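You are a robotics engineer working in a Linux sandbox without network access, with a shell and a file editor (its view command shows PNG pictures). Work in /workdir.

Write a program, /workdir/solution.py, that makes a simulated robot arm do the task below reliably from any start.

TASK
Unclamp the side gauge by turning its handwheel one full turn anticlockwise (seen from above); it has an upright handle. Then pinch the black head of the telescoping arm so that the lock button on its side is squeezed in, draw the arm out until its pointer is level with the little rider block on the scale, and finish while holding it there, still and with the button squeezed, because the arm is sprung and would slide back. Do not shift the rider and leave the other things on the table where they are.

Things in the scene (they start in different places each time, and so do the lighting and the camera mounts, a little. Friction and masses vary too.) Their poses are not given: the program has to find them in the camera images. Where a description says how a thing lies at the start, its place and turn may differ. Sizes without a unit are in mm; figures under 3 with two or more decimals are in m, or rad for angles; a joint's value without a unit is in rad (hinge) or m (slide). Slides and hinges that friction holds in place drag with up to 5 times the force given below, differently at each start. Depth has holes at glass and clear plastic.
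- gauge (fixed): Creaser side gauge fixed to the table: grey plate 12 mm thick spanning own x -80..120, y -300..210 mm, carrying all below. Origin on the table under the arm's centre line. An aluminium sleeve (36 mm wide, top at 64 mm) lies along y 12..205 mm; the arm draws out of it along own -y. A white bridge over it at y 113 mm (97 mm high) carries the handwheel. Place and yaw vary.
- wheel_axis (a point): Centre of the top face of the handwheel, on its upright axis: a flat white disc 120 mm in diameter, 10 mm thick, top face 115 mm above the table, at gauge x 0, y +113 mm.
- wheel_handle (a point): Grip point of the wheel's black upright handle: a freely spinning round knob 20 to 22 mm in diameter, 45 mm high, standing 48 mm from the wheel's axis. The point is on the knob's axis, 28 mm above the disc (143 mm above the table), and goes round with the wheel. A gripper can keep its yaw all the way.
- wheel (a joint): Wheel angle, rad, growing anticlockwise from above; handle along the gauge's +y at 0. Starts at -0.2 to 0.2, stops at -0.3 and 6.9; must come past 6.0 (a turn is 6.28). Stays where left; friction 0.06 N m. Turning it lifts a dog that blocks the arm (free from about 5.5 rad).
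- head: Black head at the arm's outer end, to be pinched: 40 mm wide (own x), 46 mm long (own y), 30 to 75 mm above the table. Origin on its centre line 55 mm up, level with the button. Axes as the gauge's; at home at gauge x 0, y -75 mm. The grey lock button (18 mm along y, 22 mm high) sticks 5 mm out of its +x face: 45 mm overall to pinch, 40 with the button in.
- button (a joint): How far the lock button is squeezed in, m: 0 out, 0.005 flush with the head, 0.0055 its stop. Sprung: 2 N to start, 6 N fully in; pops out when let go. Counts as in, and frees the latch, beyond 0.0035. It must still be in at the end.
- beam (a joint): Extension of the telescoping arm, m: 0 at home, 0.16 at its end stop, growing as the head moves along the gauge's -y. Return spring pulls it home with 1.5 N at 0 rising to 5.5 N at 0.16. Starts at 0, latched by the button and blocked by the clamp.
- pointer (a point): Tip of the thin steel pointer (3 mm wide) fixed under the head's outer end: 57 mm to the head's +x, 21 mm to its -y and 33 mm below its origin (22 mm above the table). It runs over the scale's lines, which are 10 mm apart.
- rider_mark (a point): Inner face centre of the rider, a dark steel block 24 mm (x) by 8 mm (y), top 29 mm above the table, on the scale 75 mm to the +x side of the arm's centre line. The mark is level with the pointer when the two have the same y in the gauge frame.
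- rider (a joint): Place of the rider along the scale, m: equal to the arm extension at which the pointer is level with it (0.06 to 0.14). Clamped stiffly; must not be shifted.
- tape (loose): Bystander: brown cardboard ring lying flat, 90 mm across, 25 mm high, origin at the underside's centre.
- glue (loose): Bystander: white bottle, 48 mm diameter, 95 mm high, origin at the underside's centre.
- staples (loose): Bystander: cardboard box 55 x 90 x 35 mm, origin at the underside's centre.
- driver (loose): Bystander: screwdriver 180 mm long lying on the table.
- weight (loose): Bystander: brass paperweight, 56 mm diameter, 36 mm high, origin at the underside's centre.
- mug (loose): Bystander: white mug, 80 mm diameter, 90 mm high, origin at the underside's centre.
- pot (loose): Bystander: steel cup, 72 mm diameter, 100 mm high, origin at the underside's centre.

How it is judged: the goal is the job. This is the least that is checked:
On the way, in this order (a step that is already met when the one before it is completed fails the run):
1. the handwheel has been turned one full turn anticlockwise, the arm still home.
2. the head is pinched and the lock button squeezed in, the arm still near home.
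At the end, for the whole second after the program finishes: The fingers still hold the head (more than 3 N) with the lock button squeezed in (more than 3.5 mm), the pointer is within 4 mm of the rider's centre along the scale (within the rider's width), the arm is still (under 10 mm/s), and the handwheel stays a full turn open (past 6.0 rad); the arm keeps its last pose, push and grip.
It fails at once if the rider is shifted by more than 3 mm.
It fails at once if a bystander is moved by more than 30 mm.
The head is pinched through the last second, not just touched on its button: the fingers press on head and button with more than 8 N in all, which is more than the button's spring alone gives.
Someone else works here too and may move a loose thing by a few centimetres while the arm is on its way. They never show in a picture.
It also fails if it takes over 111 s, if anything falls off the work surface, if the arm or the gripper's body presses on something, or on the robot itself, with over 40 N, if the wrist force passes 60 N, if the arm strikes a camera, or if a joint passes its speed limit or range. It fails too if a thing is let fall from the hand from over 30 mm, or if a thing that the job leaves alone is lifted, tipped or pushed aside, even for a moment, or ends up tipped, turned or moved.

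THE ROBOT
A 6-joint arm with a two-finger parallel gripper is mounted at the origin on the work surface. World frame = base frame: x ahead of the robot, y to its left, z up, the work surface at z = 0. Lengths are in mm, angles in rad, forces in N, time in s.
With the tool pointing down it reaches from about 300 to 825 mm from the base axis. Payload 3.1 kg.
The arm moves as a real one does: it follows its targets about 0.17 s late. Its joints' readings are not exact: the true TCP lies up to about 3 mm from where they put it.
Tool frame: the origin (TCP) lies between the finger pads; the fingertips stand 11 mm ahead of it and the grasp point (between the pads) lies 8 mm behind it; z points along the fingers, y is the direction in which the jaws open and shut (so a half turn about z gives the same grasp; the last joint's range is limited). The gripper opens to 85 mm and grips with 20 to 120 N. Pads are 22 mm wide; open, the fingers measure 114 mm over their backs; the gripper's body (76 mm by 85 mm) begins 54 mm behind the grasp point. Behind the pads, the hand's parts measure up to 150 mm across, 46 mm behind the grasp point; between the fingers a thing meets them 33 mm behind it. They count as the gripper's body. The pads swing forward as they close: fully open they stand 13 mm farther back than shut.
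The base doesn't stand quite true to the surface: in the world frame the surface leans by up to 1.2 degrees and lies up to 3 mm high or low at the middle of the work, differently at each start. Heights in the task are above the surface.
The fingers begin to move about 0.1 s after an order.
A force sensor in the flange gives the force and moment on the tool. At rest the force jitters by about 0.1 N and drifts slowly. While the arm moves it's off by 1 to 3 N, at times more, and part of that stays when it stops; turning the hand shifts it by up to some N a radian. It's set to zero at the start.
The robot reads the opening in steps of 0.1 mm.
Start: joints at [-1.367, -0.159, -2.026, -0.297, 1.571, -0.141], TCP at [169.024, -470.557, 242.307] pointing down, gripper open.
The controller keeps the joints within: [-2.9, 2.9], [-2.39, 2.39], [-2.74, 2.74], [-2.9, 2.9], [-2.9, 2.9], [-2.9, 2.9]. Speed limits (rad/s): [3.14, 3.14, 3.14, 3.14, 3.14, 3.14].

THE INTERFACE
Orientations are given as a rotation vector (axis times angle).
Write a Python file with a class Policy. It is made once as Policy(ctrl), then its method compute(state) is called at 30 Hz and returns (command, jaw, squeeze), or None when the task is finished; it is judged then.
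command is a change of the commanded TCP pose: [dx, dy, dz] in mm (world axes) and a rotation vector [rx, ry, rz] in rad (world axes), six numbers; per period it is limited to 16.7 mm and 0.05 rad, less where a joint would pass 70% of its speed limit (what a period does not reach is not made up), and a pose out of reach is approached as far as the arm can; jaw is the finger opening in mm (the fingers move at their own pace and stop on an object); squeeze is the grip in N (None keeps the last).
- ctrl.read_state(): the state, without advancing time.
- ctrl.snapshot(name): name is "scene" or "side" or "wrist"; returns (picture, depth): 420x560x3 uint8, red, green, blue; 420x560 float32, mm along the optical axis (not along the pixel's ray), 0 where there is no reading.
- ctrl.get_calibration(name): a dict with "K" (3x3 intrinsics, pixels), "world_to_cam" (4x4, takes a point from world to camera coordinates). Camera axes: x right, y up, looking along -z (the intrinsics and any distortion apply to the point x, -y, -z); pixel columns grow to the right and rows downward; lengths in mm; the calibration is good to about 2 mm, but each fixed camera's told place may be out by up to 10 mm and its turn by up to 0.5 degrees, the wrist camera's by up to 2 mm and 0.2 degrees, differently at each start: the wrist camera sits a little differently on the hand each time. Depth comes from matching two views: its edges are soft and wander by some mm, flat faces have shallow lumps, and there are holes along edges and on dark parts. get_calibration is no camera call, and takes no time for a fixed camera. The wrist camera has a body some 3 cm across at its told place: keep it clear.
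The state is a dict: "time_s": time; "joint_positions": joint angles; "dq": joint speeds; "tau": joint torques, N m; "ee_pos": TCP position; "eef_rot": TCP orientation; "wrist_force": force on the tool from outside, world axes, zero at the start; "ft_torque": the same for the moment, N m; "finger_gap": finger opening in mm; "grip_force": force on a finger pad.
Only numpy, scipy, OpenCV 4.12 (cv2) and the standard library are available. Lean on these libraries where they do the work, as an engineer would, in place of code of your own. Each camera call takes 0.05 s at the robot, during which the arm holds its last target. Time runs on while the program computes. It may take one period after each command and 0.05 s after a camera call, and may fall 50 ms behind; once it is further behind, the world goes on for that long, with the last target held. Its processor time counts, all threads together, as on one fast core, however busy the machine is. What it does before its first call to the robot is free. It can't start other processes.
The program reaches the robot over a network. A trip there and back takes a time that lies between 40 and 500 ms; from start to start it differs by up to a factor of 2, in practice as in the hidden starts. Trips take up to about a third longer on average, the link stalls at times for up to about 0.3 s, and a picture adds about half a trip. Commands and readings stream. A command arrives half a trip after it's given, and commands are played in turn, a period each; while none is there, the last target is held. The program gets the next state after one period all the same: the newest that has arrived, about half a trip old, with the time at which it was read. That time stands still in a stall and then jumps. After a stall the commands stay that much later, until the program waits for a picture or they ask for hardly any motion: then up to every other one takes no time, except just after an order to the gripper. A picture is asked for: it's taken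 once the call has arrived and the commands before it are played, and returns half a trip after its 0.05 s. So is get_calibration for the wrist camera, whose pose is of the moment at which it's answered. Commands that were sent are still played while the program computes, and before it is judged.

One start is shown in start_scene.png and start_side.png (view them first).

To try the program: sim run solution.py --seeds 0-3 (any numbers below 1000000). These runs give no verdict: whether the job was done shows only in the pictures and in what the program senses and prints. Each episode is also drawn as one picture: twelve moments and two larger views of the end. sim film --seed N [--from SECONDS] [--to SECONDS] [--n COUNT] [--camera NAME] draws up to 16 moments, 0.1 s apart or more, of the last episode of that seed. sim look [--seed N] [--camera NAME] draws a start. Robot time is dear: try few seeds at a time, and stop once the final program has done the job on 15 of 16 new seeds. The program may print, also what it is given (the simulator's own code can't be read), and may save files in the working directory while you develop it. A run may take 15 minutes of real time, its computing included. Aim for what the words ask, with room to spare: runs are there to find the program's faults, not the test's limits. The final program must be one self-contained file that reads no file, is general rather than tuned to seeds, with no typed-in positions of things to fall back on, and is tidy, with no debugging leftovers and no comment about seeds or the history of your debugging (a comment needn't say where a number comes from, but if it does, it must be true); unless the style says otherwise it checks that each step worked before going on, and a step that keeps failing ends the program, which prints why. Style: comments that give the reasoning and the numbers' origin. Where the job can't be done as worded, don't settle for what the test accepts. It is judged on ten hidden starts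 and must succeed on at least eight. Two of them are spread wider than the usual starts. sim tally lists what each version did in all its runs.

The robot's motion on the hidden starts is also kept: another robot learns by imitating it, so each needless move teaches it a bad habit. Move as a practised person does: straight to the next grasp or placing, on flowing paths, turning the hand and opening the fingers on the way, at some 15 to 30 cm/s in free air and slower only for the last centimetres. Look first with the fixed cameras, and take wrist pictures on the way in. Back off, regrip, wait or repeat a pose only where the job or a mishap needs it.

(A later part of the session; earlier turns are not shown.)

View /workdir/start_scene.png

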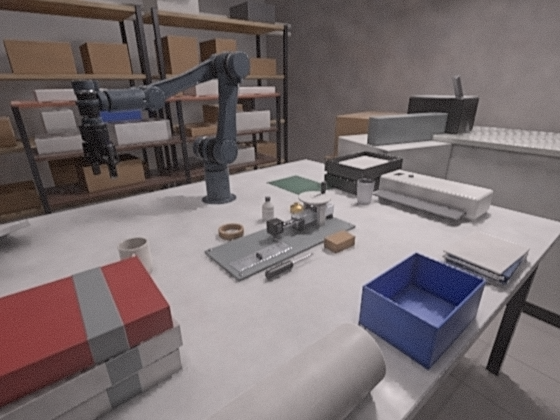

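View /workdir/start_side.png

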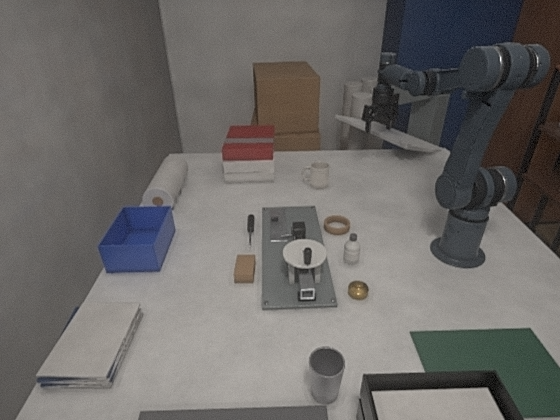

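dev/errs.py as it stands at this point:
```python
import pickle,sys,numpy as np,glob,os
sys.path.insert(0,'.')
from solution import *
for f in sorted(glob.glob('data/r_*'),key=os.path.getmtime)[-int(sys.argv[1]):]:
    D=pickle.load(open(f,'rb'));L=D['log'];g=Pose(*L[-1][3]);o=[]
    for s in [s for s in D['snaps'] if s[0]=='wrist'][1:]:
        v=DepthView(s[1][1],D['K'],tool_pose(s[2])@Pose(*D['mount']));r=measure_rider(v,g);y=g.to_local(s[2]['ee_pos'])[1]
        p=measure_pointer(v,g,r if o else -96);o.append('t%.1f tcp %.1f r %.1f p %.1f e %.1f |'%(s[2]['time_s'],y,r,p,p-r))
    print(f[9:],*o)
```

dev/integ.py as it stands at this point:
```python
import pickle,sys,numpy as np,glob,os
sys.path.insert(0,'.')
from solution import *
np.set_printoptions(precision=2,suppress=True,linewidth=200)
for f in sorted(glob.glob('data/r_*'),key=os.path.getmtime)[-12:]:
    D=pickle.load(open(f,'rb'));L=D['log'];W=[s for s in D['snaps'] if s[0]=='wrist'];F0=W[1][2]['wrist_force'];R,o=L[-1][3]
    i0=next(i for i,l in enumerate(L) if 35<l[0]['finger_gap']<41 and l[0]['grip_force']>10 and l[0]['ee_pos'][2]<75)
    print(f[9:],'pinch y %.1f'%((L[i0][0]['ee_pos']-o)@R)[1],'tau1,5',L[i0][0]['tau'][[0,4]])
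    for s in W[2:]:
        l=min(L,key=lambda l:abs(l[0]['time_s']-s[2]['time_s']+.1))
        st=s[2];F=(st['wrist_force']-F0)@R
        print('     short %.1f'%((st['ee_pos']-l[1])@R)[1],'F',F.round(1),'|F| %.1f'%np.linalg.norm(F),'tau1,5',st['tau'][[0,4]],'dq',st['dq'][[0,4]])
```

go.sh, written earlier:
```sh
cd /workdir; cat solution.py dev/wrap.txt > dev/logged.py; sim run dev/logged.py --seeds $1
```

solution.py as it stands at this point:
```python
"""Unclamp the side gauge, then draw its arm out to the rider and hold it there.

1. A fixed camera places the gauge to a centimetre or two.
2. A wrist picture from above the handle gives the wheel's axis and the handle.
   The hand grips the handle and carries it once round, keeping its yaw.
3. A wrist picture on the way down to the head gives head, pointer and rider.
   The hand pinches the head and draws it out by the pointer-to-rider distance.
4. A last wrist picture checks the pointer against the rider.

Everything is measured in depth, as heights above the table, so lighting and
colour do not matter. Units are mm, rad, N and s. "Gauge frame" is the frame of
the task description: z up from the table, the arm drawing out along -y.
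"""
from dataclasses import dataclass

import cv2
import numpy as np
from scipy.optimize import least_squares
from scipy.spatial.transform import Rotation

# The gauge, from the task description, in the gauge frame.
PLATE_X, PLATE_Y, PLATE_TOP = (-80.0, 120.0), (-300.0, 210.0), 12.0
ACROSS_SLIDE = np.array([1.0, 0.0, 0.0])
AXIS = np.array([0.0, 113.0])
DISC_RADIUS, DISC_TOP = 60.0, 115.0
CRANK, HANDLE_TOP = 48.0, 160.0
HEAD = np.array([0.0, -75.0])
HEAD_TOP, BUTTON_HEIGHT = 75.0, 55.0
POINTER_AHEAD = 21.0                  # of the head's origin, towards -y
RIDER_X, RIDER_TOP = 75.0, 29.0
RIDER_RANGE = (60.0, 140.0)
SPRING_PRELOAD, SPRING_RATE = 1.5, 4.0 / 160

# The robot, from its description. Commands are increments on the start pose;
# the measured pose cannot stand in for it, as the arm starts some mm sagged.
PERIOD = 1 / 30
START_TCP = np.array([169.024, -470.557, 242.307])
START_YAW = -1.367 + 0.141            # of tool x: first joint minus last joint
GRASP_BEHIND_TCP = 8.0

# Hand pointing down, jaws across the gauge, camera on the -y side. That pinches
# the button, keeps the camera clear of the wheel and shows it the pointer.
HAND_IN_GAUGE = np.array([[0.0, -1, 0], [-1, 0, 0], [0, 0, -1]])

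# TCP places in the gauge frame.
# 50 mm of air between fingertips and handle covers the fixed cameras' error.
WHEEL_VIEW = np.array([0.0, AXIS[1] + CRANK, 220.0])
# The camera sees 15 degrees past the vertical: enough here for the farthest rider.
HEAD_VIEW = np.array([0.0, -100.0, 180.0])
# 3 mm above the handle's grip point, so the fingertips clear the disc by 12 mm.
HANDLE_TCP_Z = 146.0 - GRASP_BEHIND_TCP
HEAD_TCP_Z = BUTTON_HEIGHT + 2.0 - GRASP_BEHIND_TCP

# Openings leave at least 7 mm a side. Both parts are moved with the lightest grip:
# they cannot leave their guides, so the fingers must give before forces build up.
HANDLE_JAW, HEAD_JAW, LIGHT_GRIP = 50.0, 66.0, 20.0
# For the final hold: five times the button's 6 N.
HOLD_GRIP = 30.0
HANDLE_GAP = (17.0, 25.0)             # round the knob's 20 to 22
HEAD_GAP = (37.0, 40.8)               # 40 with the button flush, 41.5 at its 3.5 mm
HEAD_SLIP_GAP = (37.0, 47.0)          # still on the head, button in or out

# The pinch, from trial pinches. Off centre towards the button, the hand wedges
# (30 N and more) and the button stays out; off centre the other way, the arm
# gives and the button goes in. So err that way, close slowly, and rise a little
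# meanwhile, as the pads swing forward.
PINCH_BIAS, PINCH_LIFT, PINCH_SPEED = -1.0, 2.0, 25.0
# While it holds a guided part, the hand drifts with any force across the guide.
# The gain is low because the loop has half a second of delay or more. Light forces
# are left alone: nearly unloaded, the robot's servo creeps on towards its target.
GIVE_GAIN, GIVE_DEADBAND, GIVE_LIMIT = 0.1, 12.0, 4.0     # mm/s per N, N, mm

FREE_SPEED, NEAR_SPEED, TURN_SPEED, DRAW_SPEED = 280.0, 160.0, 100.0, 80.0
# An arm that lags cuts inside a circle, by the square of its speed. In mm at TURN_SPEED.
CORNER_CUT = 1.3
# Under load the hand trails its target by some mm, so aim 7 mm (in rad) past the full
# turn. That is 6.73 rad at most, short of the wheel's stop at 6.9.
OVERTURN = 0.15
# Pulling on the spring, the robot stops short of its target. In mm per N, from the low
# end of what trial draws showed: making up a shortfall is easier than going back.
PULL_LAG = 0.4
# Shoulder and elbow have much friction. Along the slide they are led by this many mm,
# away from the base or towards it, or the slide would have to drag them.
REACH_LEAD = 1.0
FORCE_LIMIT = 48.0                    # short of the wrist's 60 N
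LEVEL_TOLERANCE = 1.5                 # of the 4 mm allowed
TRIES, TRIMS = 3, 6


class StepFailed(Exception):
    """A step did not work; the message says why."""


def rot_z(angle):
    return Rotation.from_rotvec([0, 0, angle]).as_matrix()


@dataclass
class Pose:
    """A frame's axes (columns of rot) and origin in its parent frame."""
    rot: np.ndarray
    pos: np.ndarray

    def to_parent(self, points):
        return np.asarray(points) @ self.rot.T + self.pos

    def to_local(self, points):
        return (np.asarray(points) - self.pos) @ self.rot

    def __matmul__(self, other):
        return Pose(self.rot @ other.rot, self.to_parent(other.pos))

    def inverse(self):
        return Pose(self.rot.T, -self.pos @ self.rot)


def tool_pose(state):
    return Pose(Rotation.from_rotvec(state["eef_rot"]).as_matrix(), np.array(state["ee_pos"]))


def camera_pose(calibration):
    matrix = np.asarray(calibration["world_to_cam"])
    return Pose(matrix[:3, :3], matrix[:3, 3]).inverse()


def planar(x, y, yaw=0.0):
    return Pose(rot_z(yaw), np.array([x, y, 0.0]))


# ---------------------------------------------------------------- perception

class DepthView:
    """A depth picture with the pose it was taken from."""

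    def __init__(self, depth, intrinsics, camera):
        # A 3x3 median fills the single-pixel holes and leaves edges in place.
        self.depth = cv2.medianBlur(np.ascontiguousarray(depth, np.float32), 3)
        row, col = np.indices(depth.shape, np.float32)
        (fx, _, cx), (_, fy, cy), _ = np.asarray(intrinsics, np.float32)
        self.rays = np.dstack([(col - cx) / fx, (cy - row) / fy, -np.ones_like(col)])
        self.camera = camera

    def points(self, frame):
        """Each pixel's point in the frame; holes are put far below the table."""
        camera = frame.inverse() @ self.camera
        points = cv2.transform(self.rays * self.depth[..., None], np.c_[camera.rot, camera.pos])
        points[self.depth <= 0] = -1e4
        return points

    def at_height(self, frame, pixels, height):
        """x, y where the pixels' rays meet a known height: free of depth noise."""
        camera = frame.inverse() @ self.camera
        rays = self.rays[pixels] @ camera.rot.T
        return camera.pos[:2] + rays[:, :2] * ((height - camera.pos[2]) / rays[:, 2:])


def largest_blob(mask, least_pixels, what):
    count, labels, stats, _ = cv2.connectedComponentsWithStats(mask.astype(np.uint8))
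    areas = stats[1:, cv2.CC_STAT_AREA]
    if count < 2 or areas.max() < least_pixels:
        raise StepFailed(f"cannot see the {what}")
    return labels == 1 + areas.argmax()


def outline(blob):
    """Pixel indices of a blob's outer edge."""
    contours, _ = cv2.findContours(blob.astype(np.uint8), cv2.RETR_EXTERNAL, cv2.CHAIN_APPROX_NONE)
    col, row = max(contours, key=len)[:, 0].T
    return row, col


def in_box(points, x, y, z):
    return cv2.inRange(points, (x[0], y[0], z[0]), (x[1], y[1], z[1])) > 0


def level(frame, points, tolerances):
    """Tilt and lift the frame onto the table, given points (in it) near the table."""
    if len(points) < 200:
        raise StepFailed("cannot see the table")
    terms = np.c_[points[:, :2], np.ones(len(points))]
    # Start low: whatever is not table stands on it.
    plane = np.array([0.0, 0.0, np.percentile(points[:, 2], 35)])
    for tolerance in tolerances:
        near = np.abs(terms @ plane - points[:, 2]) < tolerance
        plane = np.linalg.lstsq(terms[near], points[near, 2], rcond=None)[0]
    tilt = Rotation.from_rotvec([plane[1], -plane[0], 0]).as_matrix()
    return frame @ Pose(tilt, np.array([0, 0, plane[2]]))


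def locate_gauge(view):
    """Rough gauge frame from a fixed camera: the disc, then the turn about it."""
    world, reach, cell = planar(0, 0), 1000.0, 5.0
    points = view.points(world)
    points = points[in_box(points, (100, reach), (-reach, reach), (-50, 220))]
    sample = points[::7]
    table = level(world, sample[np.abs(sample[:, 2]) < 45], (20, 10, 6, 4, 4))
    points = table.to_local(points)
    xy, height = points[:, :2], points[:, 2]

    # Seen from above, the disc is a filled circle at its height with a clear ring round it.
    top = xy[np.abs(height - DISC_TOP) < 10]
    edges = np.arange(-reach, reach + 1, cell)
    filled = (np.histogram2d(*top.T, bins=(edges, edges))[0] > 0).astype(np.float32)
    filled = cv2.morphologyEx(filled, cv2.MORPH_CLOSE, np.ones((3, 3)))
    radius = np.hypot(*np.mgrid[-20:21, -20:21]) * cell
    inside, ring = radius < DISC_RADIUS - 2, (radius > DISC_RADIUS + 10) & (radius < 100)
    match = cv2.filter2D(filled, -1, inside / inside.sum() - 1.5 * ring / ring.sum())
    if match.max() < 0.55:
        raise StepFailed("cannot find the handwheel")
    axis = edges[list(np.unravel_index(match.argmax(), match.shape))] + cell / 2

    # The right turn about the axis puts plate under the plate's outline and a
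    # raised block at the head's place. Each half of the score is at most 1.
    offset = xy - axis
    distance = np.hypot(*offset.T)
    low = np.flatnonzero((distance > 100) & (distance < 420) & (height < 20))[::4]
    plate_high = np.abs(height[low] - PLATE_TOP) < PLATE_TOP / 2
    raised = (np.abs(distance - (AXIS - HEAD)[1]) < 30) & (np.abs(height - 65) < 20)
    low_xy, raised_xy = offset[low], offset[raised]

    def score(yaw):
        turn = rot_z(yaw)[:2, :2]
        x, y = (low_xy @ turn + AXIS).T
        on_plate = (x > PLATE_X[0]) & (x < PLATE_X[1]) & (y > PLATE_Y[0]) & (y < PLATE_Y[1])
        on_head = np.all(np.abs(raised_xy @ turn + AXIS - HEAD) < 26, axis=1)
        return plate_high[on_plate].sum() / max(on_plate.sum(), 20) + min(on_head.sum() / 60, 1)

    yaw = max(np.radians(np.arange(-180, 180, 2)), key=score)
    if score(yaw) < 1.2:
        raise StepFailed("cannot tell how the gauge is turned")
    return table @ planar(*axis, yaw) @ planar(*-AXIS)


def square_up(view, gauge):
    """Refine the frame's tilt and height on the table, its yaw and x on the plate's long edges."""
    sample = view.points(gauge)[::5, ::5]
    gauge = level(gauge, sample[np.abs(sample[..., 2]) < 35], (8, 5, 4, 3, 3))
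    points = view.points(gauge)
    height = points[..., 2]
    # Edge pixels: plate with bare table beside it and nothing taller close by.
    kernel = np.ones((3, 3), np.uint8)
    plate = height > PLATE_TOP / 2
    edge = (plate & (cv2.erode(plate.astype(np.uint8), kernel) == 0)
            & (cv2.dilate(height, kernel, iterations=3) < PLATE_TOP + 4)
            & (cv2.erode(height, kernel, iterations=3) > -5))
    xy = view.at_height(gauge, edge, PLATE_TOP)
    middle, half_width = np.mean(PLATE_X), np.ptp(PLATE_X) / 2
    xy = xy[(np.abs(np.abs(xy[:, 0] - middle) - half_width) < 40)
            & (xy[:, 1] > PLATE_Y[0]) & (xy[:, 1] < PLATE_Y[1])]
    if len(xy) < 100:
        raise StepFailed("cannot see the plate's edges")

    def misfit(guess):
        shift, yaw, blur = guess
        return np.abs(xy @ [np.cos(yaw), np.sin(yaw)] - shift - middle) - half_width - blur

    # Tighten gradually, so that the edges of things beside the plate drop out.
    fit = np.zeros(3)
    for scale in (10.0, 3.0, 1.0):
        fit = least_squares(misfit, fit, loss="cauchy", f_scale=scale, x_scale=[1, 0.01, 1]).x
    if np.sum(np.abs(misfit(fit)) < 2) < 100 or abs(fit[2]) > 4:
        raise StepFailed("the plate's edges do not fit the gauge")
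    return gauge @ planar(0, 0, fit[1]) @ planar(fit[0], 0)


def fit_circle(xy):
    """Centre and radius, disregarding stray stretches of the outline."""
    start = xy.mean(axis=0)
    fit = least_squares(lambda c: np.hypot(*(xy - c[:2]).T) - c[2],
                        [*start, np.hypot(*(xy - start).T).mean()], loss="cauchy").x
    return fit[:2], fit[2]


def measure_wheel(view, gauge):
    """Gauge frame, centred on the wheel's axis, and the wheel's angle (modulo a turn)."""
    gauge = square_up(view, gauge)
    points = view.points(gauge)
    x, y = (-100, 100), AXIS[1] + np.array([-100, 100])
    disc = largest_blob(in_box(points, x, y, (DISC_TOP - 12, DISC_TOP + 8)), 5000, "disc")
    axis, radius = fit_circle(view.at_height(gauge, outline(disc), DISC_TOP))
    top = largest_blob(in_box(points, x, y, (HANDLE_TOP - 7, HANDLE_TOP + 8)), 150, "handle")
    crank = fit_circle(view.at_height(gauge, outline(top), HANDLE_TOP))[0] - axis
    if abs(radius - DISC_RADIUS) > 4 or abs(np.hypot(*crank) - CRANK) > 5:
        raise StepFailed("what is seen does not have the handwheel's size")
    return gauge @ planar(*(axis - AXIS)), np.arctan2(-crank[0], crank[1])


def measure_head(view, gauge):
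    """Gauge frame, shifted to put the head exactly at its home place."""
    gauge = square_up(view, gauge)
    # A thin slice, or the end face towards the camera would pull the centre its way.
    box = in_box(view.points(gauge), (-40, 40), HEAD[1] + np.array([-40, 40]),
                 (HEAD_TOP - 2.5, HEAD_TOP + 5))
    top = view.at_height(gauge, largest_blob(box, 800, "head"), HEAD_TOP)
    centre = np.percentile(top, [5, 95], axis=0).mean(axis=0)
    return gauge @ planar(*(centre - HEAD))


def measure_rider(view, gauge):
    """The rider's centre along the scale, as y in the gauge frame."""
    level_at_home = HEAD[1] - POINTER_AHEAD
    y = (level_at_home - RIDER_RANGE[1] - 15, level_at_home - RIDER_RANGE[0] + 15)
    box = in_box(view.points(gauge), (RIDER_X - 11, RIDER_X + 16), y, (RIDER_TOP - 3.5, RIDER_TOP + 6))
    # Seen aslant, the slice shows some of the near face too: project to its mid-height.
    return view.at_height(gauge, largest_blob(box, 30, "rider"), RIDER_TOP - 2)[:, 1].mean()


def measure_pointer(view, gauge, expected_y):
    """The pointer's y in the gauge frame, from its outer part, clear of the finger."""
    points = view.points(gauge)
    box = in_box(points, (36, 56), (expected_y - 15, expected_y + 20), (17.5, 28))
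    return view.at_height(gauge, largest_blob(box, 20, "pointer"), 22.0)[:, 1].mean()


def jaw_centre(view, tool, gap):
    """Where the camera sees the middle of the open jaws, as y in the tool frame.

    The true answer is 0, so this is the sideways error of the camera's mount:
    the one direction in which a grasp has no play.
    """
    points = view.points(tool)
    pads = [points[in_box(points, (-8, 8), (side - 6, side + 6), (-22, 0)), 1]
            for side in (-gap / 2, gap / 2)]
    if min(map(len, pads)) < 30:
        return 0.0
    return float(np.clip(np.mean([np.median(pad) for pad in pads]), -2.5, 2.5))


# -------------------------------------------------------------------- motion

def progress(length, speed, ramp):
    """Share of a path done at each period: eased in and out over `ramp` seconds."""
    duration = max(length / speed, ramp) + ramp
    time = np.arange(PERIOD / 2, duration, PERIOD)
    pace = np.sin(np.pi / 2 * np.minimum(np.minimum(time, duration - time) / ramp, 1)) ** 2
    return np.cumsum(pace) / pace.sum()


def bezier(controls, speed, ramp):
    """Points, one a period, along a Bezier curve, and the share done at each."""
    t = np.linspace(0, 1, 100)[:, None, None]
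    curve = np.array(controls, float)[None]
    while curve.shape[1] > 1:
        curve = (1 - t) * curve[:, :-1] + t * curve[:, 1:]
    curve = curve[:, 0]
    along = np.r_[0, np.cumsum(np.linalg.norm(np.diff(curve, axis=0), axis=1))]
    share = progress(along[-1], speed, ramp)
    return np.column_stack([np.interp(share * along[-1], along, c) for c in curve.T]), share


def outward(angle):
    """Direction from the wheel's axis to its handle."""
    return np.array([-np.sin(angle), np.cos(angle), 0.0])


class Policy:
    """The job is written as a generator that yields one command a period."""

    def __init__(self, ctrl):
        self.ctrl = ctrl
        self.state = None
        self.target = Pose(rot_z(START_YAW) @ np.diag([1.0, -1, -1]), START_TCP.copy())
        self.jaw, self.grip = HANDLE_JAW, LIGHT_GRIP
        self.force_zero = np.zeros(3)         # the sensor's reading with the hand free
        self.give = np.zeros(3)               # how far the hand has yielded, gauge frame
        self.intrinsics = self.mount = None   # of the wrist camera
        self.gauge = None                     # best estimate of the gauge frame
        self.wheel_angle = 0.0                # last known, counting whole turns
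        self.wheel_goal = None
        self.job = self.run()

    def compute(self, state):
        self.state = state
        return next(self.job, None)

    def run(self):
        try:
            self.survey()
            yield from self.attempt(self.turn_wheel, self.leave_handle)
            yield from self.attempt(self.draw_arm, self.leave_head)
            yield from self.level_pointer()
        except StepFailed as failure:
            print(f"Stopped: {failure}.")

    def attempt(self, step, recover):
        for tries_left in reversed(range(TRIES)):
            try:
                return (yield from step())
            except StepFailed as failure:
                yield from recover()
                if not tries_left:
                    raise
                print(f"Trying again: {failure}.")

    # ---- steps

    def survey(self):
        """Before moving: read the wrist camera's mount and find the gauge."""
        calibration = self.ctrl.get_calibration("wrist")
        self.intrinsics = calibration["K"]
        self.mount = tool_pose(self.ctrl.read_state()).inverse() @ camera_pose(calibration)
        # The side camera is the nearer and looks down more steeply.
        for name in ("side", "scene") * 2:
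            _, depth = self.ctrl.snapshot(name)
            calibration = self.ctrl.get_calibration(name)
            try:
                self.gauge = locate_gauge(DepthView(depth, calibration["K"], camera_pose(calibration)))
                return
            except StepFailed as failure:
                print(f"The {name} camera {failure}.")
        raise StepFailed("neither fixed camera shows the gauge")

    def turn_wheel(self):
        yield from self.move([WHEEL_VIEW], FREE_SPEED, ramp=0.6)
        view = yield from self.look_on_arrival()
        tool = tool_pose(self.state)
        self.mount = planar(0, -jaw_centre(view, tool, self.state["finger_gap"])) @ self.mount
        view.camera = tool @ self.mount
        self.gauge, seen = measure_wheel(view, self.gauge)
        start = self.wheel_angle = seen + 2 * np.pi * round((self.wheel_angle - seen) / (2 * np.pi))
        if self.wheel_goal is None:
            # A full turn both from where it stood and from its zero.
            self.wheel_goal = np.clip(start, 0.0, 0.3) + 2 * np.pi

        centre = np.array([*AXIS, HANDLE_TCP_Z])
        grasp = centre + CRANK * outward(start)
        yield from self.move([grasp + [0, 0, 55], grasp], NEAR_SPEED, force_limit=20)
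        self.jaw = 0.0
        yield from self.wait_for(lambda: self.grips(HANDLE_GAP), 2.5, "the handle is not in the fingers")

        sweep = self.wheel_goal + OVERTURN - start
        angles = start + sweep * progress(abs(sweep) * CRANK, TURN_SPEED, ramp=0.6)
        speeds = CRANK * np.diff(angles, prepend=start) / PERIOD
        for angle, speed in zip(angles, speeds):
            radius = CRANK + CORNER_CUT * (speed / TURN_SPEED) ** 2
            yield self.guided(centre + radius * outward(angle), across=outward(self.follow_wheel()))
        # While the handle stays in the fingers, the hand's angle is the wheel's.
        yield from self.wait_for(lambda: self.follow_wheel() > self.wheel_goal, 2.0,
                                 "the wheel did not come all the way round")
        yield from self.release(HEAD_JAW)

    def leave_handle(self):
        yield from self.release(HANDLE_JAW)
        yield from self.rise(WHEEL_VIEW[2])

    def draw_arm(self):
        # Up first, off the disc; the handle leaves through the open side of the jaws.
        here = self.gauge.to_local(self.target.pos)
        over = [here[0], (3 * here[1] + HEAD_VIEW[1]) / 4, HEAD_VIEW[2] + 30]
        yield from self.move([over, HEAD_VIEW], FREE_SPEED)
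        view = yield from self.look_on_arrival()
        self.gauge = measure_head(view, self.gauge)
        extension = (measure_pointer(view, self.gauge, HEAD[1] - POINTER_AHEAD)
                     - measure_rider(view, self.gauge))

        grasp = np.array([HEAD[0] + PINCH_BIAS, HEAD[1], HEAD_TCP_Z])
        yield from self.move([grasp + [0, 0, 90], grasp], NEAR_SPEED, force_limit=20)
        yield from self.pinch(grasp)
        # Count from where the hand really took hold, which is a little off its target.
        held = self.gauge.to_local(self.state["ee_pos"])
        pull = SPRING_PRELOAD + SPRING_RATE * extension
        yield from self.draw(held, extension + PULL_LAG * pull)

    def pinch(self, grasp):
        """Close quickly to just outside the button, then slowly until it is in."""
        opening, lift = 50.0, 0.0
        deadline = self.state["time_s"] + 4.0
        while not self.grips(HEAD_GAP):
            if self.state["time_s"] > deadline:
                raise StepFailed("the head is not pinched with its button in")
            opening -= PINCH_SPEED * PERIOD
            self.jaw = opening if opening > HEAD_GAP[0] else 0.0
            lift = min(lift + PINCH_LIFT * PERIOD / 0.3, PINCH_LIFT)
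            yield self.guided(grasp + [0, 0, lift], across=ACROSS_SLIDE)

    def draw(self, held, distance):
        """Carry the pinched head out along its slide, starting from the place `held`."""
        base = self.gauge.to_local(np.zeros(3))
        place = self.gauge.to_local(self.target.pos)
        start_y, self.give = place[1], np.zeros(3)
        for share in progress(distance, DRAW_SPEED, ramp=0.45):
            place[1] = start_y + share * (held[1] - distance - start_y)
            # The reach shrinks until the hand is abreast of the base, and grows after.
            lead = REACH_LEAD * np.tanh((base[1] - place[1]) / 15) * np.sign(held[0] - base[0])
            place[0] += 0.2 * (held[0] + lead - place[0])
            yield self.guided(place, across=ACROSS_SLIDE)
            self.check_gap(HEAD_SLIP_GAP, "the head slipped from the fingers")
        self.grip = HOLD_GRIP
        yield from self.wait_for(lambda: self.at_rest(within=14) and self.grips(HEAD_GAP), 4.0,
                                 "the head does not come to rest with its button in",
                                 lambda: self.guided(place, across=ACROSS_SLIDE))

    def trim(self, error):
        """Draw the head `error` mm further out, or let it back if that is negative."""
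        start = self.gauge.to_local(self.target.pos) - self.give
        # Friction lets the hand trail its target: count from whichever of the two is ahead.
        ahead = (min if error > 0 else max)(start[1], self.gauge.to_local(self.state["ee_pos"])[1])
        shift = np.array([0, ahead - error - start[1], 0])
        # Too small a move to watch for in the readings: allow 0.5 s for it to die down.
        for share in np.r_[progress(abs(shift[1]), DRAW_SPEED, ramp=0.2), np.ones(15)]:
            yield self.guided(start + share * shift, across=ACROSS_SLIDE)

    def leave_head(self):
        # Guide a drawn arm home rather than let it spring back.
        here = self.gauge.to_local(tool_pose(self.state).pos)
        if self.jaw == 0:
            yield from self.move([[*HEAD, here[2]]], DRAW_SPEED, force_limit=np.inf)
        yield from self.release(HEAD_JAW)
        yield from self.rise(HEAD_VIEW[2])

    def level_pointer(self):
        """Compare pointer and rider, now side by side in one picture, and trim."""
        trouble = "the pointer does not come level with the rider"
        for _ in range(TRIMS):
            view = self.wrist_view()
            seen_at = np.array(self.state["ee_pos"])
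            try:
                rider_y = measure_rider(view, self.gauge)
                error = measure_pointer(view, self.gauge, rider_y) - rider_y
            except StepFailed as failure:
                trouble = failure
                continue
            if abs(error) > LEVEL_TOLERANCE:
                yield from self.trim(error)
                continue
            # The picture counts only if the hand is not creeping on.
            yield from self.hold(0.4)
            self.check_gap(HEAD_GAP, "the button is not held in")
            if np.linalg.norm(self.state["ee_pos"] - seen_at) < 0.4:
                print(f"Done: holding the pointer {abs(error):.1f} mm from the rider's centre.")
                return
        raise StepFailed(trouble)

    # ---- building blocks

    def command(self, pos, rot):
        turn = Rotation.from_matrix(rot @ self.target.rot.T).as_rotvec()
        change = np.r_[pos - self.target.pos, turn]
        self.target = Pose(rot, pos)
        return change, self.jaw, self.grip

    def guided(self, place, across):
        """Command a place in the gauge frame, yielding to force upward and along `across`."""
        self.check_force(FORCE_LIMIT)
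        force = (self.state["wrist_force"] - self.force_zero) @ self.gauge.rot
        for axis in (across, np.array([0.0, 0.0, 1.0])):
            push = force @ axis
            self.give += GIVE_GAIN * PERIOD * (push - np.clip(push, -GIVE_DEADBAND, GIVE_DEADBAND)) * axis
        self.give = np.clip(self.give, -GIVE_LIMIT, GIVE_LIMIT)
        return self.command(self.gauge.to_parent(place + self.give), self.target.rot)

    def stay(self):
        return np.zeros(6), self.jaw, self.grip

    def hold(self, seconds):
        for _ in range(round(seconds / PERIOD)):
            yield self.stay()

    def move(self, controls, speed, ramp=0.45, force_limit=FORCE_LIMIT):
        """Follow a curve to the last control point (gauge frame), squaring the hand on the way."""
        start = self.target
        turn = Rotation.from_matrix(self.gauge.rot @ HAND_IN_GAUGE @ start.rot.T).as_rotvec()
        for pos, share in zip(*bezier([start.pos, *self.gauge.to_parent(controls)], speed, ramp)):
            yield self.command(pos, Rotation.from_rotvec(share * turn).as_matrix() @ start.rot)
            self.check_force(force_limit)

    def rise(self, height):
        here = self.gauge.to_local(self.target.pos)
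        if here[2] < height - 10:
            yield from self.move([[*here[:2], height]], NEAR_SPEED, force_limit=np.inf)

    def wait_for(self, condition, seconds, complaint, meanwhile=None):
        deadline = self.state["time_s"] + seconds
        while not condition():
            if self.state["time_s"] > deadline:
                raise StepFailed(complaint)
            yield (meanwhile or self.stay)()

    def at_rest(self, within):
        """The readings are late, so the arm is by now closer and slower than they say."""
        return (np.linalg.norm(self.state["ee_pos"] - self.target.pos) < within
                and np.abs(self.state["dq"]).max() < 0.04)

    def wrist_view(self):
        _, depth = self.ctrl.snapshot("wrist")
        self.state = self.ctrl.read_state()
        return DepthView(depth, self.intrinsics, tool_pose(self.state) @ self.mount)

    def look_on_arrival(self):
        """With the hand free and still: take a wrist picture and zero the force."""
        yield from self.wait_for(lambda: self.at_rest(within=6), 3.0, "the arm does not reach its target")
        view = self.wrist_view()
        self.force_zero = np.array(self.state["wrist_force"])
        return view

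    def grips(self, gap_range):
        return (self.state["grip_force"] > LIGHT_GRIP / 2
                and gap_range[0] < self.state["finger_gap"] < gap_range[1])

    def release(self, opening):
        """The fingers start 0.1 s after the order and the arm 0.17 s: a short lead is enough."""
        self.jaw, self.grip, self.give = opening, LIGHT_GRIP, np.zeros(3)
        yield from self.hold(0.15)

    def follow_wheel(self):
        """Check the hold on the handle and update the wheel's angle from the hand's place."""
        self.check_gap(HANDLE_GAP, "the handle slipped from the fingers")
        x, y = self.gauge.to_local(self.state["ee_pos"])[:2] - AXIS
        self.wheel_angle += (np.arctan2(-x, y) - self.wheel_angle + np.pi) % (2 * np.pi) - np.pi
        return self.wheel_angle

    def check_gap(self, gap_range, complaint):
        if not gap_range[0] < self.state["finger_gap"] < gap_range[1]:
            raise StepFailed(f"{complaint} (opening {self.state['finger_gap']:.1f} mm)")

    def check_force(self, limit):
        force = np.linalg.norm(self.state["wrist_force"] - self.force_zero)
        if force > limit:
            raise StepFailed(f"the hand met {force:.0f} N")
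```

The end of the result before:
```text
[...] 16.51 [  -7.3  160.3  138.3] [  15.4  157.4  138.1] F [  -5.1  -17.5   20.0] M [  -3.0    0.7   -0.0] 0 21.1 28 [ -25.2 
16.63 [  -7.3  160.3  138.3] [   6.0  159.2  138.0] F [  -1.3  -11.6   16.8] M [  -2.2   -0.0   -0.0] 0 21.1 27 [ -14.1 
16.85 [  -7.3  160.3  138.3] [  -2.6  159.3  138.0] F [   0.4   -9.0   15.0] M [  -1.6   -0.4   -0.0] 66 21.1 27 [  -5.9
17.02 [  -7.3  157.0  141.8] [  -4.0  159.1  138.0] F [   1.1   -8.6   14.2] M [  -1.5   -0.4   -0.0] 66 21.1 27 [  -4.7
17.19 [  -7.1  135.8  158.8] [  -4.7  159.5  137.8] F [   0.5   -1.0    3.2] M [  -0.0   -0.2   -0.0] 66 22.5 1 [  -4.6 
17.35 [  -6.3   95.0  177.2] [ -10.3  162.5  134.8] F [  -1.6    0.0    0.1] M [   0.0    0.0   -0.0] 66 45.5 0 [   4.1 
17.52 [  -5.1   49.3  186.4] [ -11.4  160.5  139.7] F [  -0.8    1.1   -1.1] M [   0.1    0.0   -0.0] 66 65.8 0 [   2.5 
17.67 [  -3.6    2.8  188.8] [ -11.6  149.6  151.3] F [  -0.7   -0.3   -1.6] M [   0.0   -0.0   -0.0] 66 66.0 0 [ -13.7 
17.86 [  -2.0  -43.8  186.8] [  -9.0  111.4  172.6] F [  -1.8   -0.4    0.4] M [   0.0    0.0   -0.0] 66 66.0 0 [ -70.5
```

```bash
cd /workdir; python3 - <<'E'
s=open('solution.py').read()
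def rep(a,b):
    global s
    assert s.count(a)==1,a
    s=s.replace(a,b)
rep("""# The camera sees 15 degrees past the vertical: enough here for the farthest rider.
HEAD_VIEW = np.array([0.0, -100.0, 180.0])
""","""# Just short of the head, so that the base joint keeps one direction from the wheel
# to the end of the draw: after a reversal its friction costs up to a centimetre.
# The camera sees 15 degrees past the vertical; tipped 11 more, it has the farthest rider.
HEAD_VIEW, HEAD_VIEW_TIP = np.array([0.0, -62.0, 180.0]), np.radians(-11)
""")
rep("self.move([over, HEAD_VIEW], FREE_SPEED)","self.move([over, HEAD_VIEW], FREE_SPEED, tip=HEAD_VIEW_TIP)")
rep("""ramp=0.45, force_limit=FORCE_LIMIT):
        \"\"\"Follow a curve to the last control point (gauge frame), squaring the hand on the way.\"\"\"
        start = self.target
        turn = Rotation.from_matrix(self.gauge.rot @ HAND_IN_GAUGE @ start.rot.T).as_rotvec()
""","""ramp=0.45, force_limit=FORCE_LIMIT, tip=0.0):
        \"\"\"Follow a curve to the last control point (gauge frame), turning the hand on the way.

        It ends square to the gauge, but for `tip` about the gauge's x.
        \"\"\"
        start = self.target
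        end_rot = self.gauge.rot @ Rotation.from_rotvec([tip, 0, 0]).as_matrix() @ HAND_IN_GAUGE
        turn = Rotation.from_matrix(end_rot @ start.rot.T).as_rotvec()
""")
rep("REACH_LEAD = 1.0","REACH_LEAD = 0.5")
rep("PULL_LAG = 0.4","PULL_LAG = 0.8")
rep("centre = np.array([*AXIS, HANDLE_TCP_Z])","centre = np.array([AXIS[0] + GRASP_BIAS, AXIS[1], HANDLE_TCP_Z])")
rep("HEAD[0] + PINCH_BIAS","HEAD[0] + GRASP_BIAS")
a=s.index("# The pinch, from trial");b=s.index("# While it holds")
s=s[:a]+'''# From trial grasps: off centre towards the gauge's +x, the arm wedges (30 N and more)
# and the button may stay out; off centre the other way, it gives. So err that way.
GRASP_BIAS = -0.8
# The pads swing forward as they press the button: close slowly and rise a little meanwhile.
PINCH_LIFT, PINCH_SPEED = 2.0, 25.0
'''+s[b:]
open('solution.py','w').write(s)
E
bash dev/go.sh 3-4 | grep -v -e peaks -e printed -e drawn;bash dev/go.sh 7-8 | grep -v -e peaks -e printed -e drawn; bash dev/go.sh 11-14 | grep -v -e peaks -e printed -e drawn; python3 dev/sum.py 8; python3 dev/errs.py 8; python3 dev/integ.py | tail -22
python3 - <<'E'
import pickle,glob,os,numpy as np,cv2
T=[[s for s in pickle.load(open(f,'rb'))['snaps'] if s[0]=='wrist'][1][1][0][...,::-1] for f in sorted(glob.glob('data/r_*'),key=os.path.getmtime)[-8:]]
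cv2.imwrite('pics/b.png',np.vstack([np.hstack([t[:,100:460] for t in T[i:i+4]]) for i in (0,4)]))
E
```

View /workdir/pics/b.png

```text
seed 3: ran (21.02 s)
    Done: holding the pointer 0.2 mm from the rider's centre.
    /workdir/data/r_218347822.pkl gauge [569.  38.  -2.] 2.5 wheel 6.36 gap 39.647999999999996 grip 32 F [5.6 5.  4.9] q6max 1.77 pics 4
seed 4: ran (19.68 s)
    Done: holding the pointer 0.2 mm from the rider's centre.
    /workdir/data/r_218347520.pkl gauge [581. -50.  -1.] -14.5 wheel 6.46 gap 39.766 grip 31 F [-8.9  7.  12.1] q6max 1.89 pics 5
2 run
seed 7: ran (18.72 s)
    Done: holding the pointer 0.8 mm from the rider's centre.
    /workdir/data/r_218363825.pkl gauge [503. 155.   3.] -9.6 wheel 6.29 gap 39.647999999999996 grip 31 F [-3.8  2.7 12.7] q6max 2.17 pics 4
seed 8: ran (20.82 s)
    Done: holding the pointer 0.1 mm from the rider's centre.
    /workdir/data/r_218365604.pkl gauge [585. 163.  -2.] 9.5 wheel 6.31 gap 39.647999999999996 grip 31 F [-5.7  5.4 12. ] q6max 1.82 pics 5
2 run
seed 11: ran (22.81 s)
    Done: holding the pointer 0.1 mm from the rider's centre.
    /workdir/data/r_218385843.pkl gauge [506. 115.  -6.] -16.5 wheel 6.30 gap 39.647999999999996 grip 31 F [-3.5  6.1 11.2] q6max 2.22 pics 5
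seed 12: ran (20.04 s)
    Done: holding the pointer 0.2 mm from the rider's centre.
    /workdir/data/r_218383851.pkl gauge [632. -18.  -0.] -11.4 wheel 6.43 gap 39.647999999999996 grip 31 F [8.7 4.7 4.4] q6max 1.88 pics 5
seed 13: ran (19.76 s)
    Done: holding the pointer 0.7 mm from the rider's centre.
    /workdir/data/r_218383512.pkl gauge [537. -42.  -1.] -8.5 wheel 6.37 gap 39.647999999999996 grip 32 F [0.9 7.  9.1] q6max 1.80 pics 4
seed 14: ran (21.62 s)
    Done: holding the pointer 1.0 mm from the rider's centre.
    /workdir/data/r_218385810.pkl gauge [502. -78.  -2.] 12.1 wheel 6.47 gap 39.647999999999996 grip 32 F [-4.4  4.7 16.3] q6max 1.39 pics 6
4 run
r_218347520.pkl wheel 22 [-12.  -2.  19.] pinch 20 [-8.  2. 18.] draw 30 [-18.   3.  24.] end cmd [   0.8 -191.8   51.6] meas [   0.6 -183.1   51.4] maxgap 39.88399999999999 hold y -76.5
      n wrist 4 signed err -0.2 short 8.7 Fy 4.7 ext 105
r_218347822.pkl wheel 20 [-10.   4.  17.] pinch 17 [16.  3. -5.] draw 16 [15.  3. -4.] end cmd [   1.1 -213.    51. ] meas [   1.  -209.5   51.5] maxgap 39.766 hold y -74.6
      n wrist 3 signed err -0.2 short 3.5 Fy 5.7 ext 133
r_218363825.pkl wheel 18 [-8. -2. 15.] pinch 31 [-17.   4.  26.] draw 32 [-18.   3.  27.] end cmd [  -0.2 -151.6   52.3] meas [   0.7 -149.8   52.2] maxgap 39.88399999999999 hold y -74.3
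      n wrist 3 signed err -0.8 short 1.9 Fy 4.3 ext 74
r_218365604.pkl wheel 16 [-7.  0. 15.] pinch 21 [21. -0.  0.] draw 14 [-4.  6. 12.] end cmd [   1.8 -165.8   51. ] meas [   1.6 -161.5   51.6] maxgap 39.766 hold y -75.2
      n wrist 4 signed err 0.1 short 4.4 Fy 4.7 ext 85
r_218383512.pkl wheel 19 [-7.  1. 17.] pinch 11 [11.  0.  4.] draw 10 [1. 5. 9.] end cmd [   1.1 -182.5   51. ] meas [   1.1 -179.3   51.3] maxgap 39.766 hold y -74.3
      n wrist 3 signed err -0.7 short 3.2 Fy 5.3 ext 104
r_218383851.pkl wheel 32 [-22.  -6.  23.] pinch 18 [-8.  2. 16.] draw 42 [-29.   3.  30.] end cmd [   0.2 -158.9   52.1] meas [   0.6 -150.8   51.7] maxgap 39.88399999999999 hold y -75.2
      n wrist 4 signed err 0.2 short 8.1 Fy 3.4 ext 74
r_218385810.pkl wheel 23 [-14.   5.  18.] pinch 14 [-5.  3. 12.] draw 19 [-4.  4. 18.] end cmd [   1.1 -195.    51.4] meas [   1.2 -198.    51.9] maxgap 39.88399999999999 hold y -75.9
      n wrist 5 signed err -1.0 short -3.1 Fy 4.3 ext 120
r_218385843.pkl wheel 35 [-17. -17.  25.] pinch 13 [-1.  2. 13.] draw 17 [-6.  6. 15.] end cmd [   0.8 -212.9   51.1] meas [   1.7 -207.    51.5] maxgap 39.766 hold y -75.5
      n wrist 4 signed err 0.1 short 5.9 Fy 6.1 ext 130
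8347520.pkl t12.0 tcp -62.0 r -201.6 p -94.9 e 106.7 | t16.5 tcp -177.9 r -200.9 p -195.7 e 5.2 | t17.8 tcp -183.1 r -200.8 p -200.9 e -0.2 |
8347822.pkl t13.3 tcp -61.9 r -229.3 p -94.8 e 134.5 | t19.0 tcp -209.5 r -229.1 p -229.3 e -0.2 |
8363825.pkl t12.7 tcp -62.3 r -169.7 p -95.1 e 74.6 | t16.8 tcp -149.8 r -170.2 p -171.0 e -0.8 |
8365604.pkl t13.3 tcp -62.6 r -180.8 p -95.3 e 85.6 | t17.6 tcp -159.3 r -181.4 p -179.3 e 2.2 | t18.9 tcp -161.5 r -181.3 p -181.2 e 0.1 |
8383512.pkl t12.6 tcp -62.8 r -199.9 p -95.0 e 104.9 | t17.7 tcp -179.3 r -199.6 p -200.3 e -0.7 |
8383851.pkl t12.6 tcp -64.1 r -170.8 p -94.6 e 76.2 | t16.8 tcp -146.4 r -170.5 p -165.7 e 4.8 | t18.1 tcp -150.8 r -170.3 p -170.0 e 0.2 |
8385810.pkl t12.1 tcp -63.4 r -216.2 p -95.8 e 120.3 | t17.0 tcp -198.8 r -215.8 p -217.7 e -1.9 | t18.4 tcp -198.8 r -215.7 p -217.6 e -1.9 | t19.7 tcp -198.0 r -215.8 p -216.8 e -1.0 |
8385843.pkl t13.7 tcp -61.7 r -226.2 p -95.0 e 131.2 | t19.3 tcp -205.3 r -226.2 p -224.5 e 1.7 | t20.8 tcp -207.0 r -226.1 p -226.0 e 0.1 |
8347520.pkl pinch y -76.5 tau1,5 [-1.74  1.14]
     short 8.8 F [-7.4  4.2 11.2] |F| 14.1 tau1,5 [-5.26 -0.75] dq [-0. -0.]
     short 8.7 F [-8.1  4.2 12.2] |F| 15.2 tau1,5 [-5.22 -0.8 ] dq [ 0. -0.]
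8347822.pkl pinch y -74.6 tau1,5 [-5.66  0.43]
     short 3.5 F [5.8 5.6 5.8] |F| 9.9 tau1,5 [-8.8  -0.41] dq [ 0. -0.]
8363825.pkl pinch y -74.3 tau1,5 [-4.46  0.69]
     short 1.9 F [-4.5  3.4 12.5] |F| 13.7 tau1,5 [-6.74 -0.04] dq [-0.  0.]
8365604.pkl pinch y -75.2 tau1,5 [-4.   0.4]
     short 4.4 F [-5.1  3.3 11.1] |F| 12.7 tau1,5 [-6.   -0.74] dq [0. 0.]
     short 4.4 F [-5.7  3.9 11.4] |F| 13.3 tau1,5 [-6.   -0.76] dq [ 0. -0.]
8383512.pkl pinch y -74.3 tau1,5 [-4.62  0.38]
     short 3.2 F [-0.2  4.3  9.2] |F| 10.1 tau1,5 [-6.76 -1.4 ] dq [-0. -0.]
8383851.pkl pinch y -75.2 tau1,5 [-3.51  0.87]
     short 7.8 F [5.7 3.7 9.1] |F| 11.4 tau1,5 [-6.16  0.16] dq [0. 0.]
     short 8.1 F [9.8 3.3 3.9] |F| 11.1 tau1,5 [-6.46 -0.04] dq [0. 0.]
8385810.pkl pinch y -76.2 tau1,5 [-2.25  0.51]
     short 1.2 F [-5.5  5.  13. ] |F| 15.0 tau1,5 [-4.09  0.91] dq [-0.  0.]
     short -2.0 F [-5.3  4.8 13.2] |F| 15.0 tau1,5 [1.64 0.89] dq [0. 0.]
     short -3.1 F [-3.9  4.1 16.7] |F| 17.6 tau1,5 [4.93 0.88] dq [-0. -0.]
8385843.pkl pinch y -76.2 tau1,5 [-3.53  0.85]
     short 6.0 F [-2.1  4.6 13. ] |F| 14.0 tau1,5 [-5.91 -0.09] dq [ 0. -0.]
     short 5.9 F [-1.3  4.5 11.5] |F| 12.4 tau1,5 [-5.9  -0.09] dq [-0. -0.]
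```

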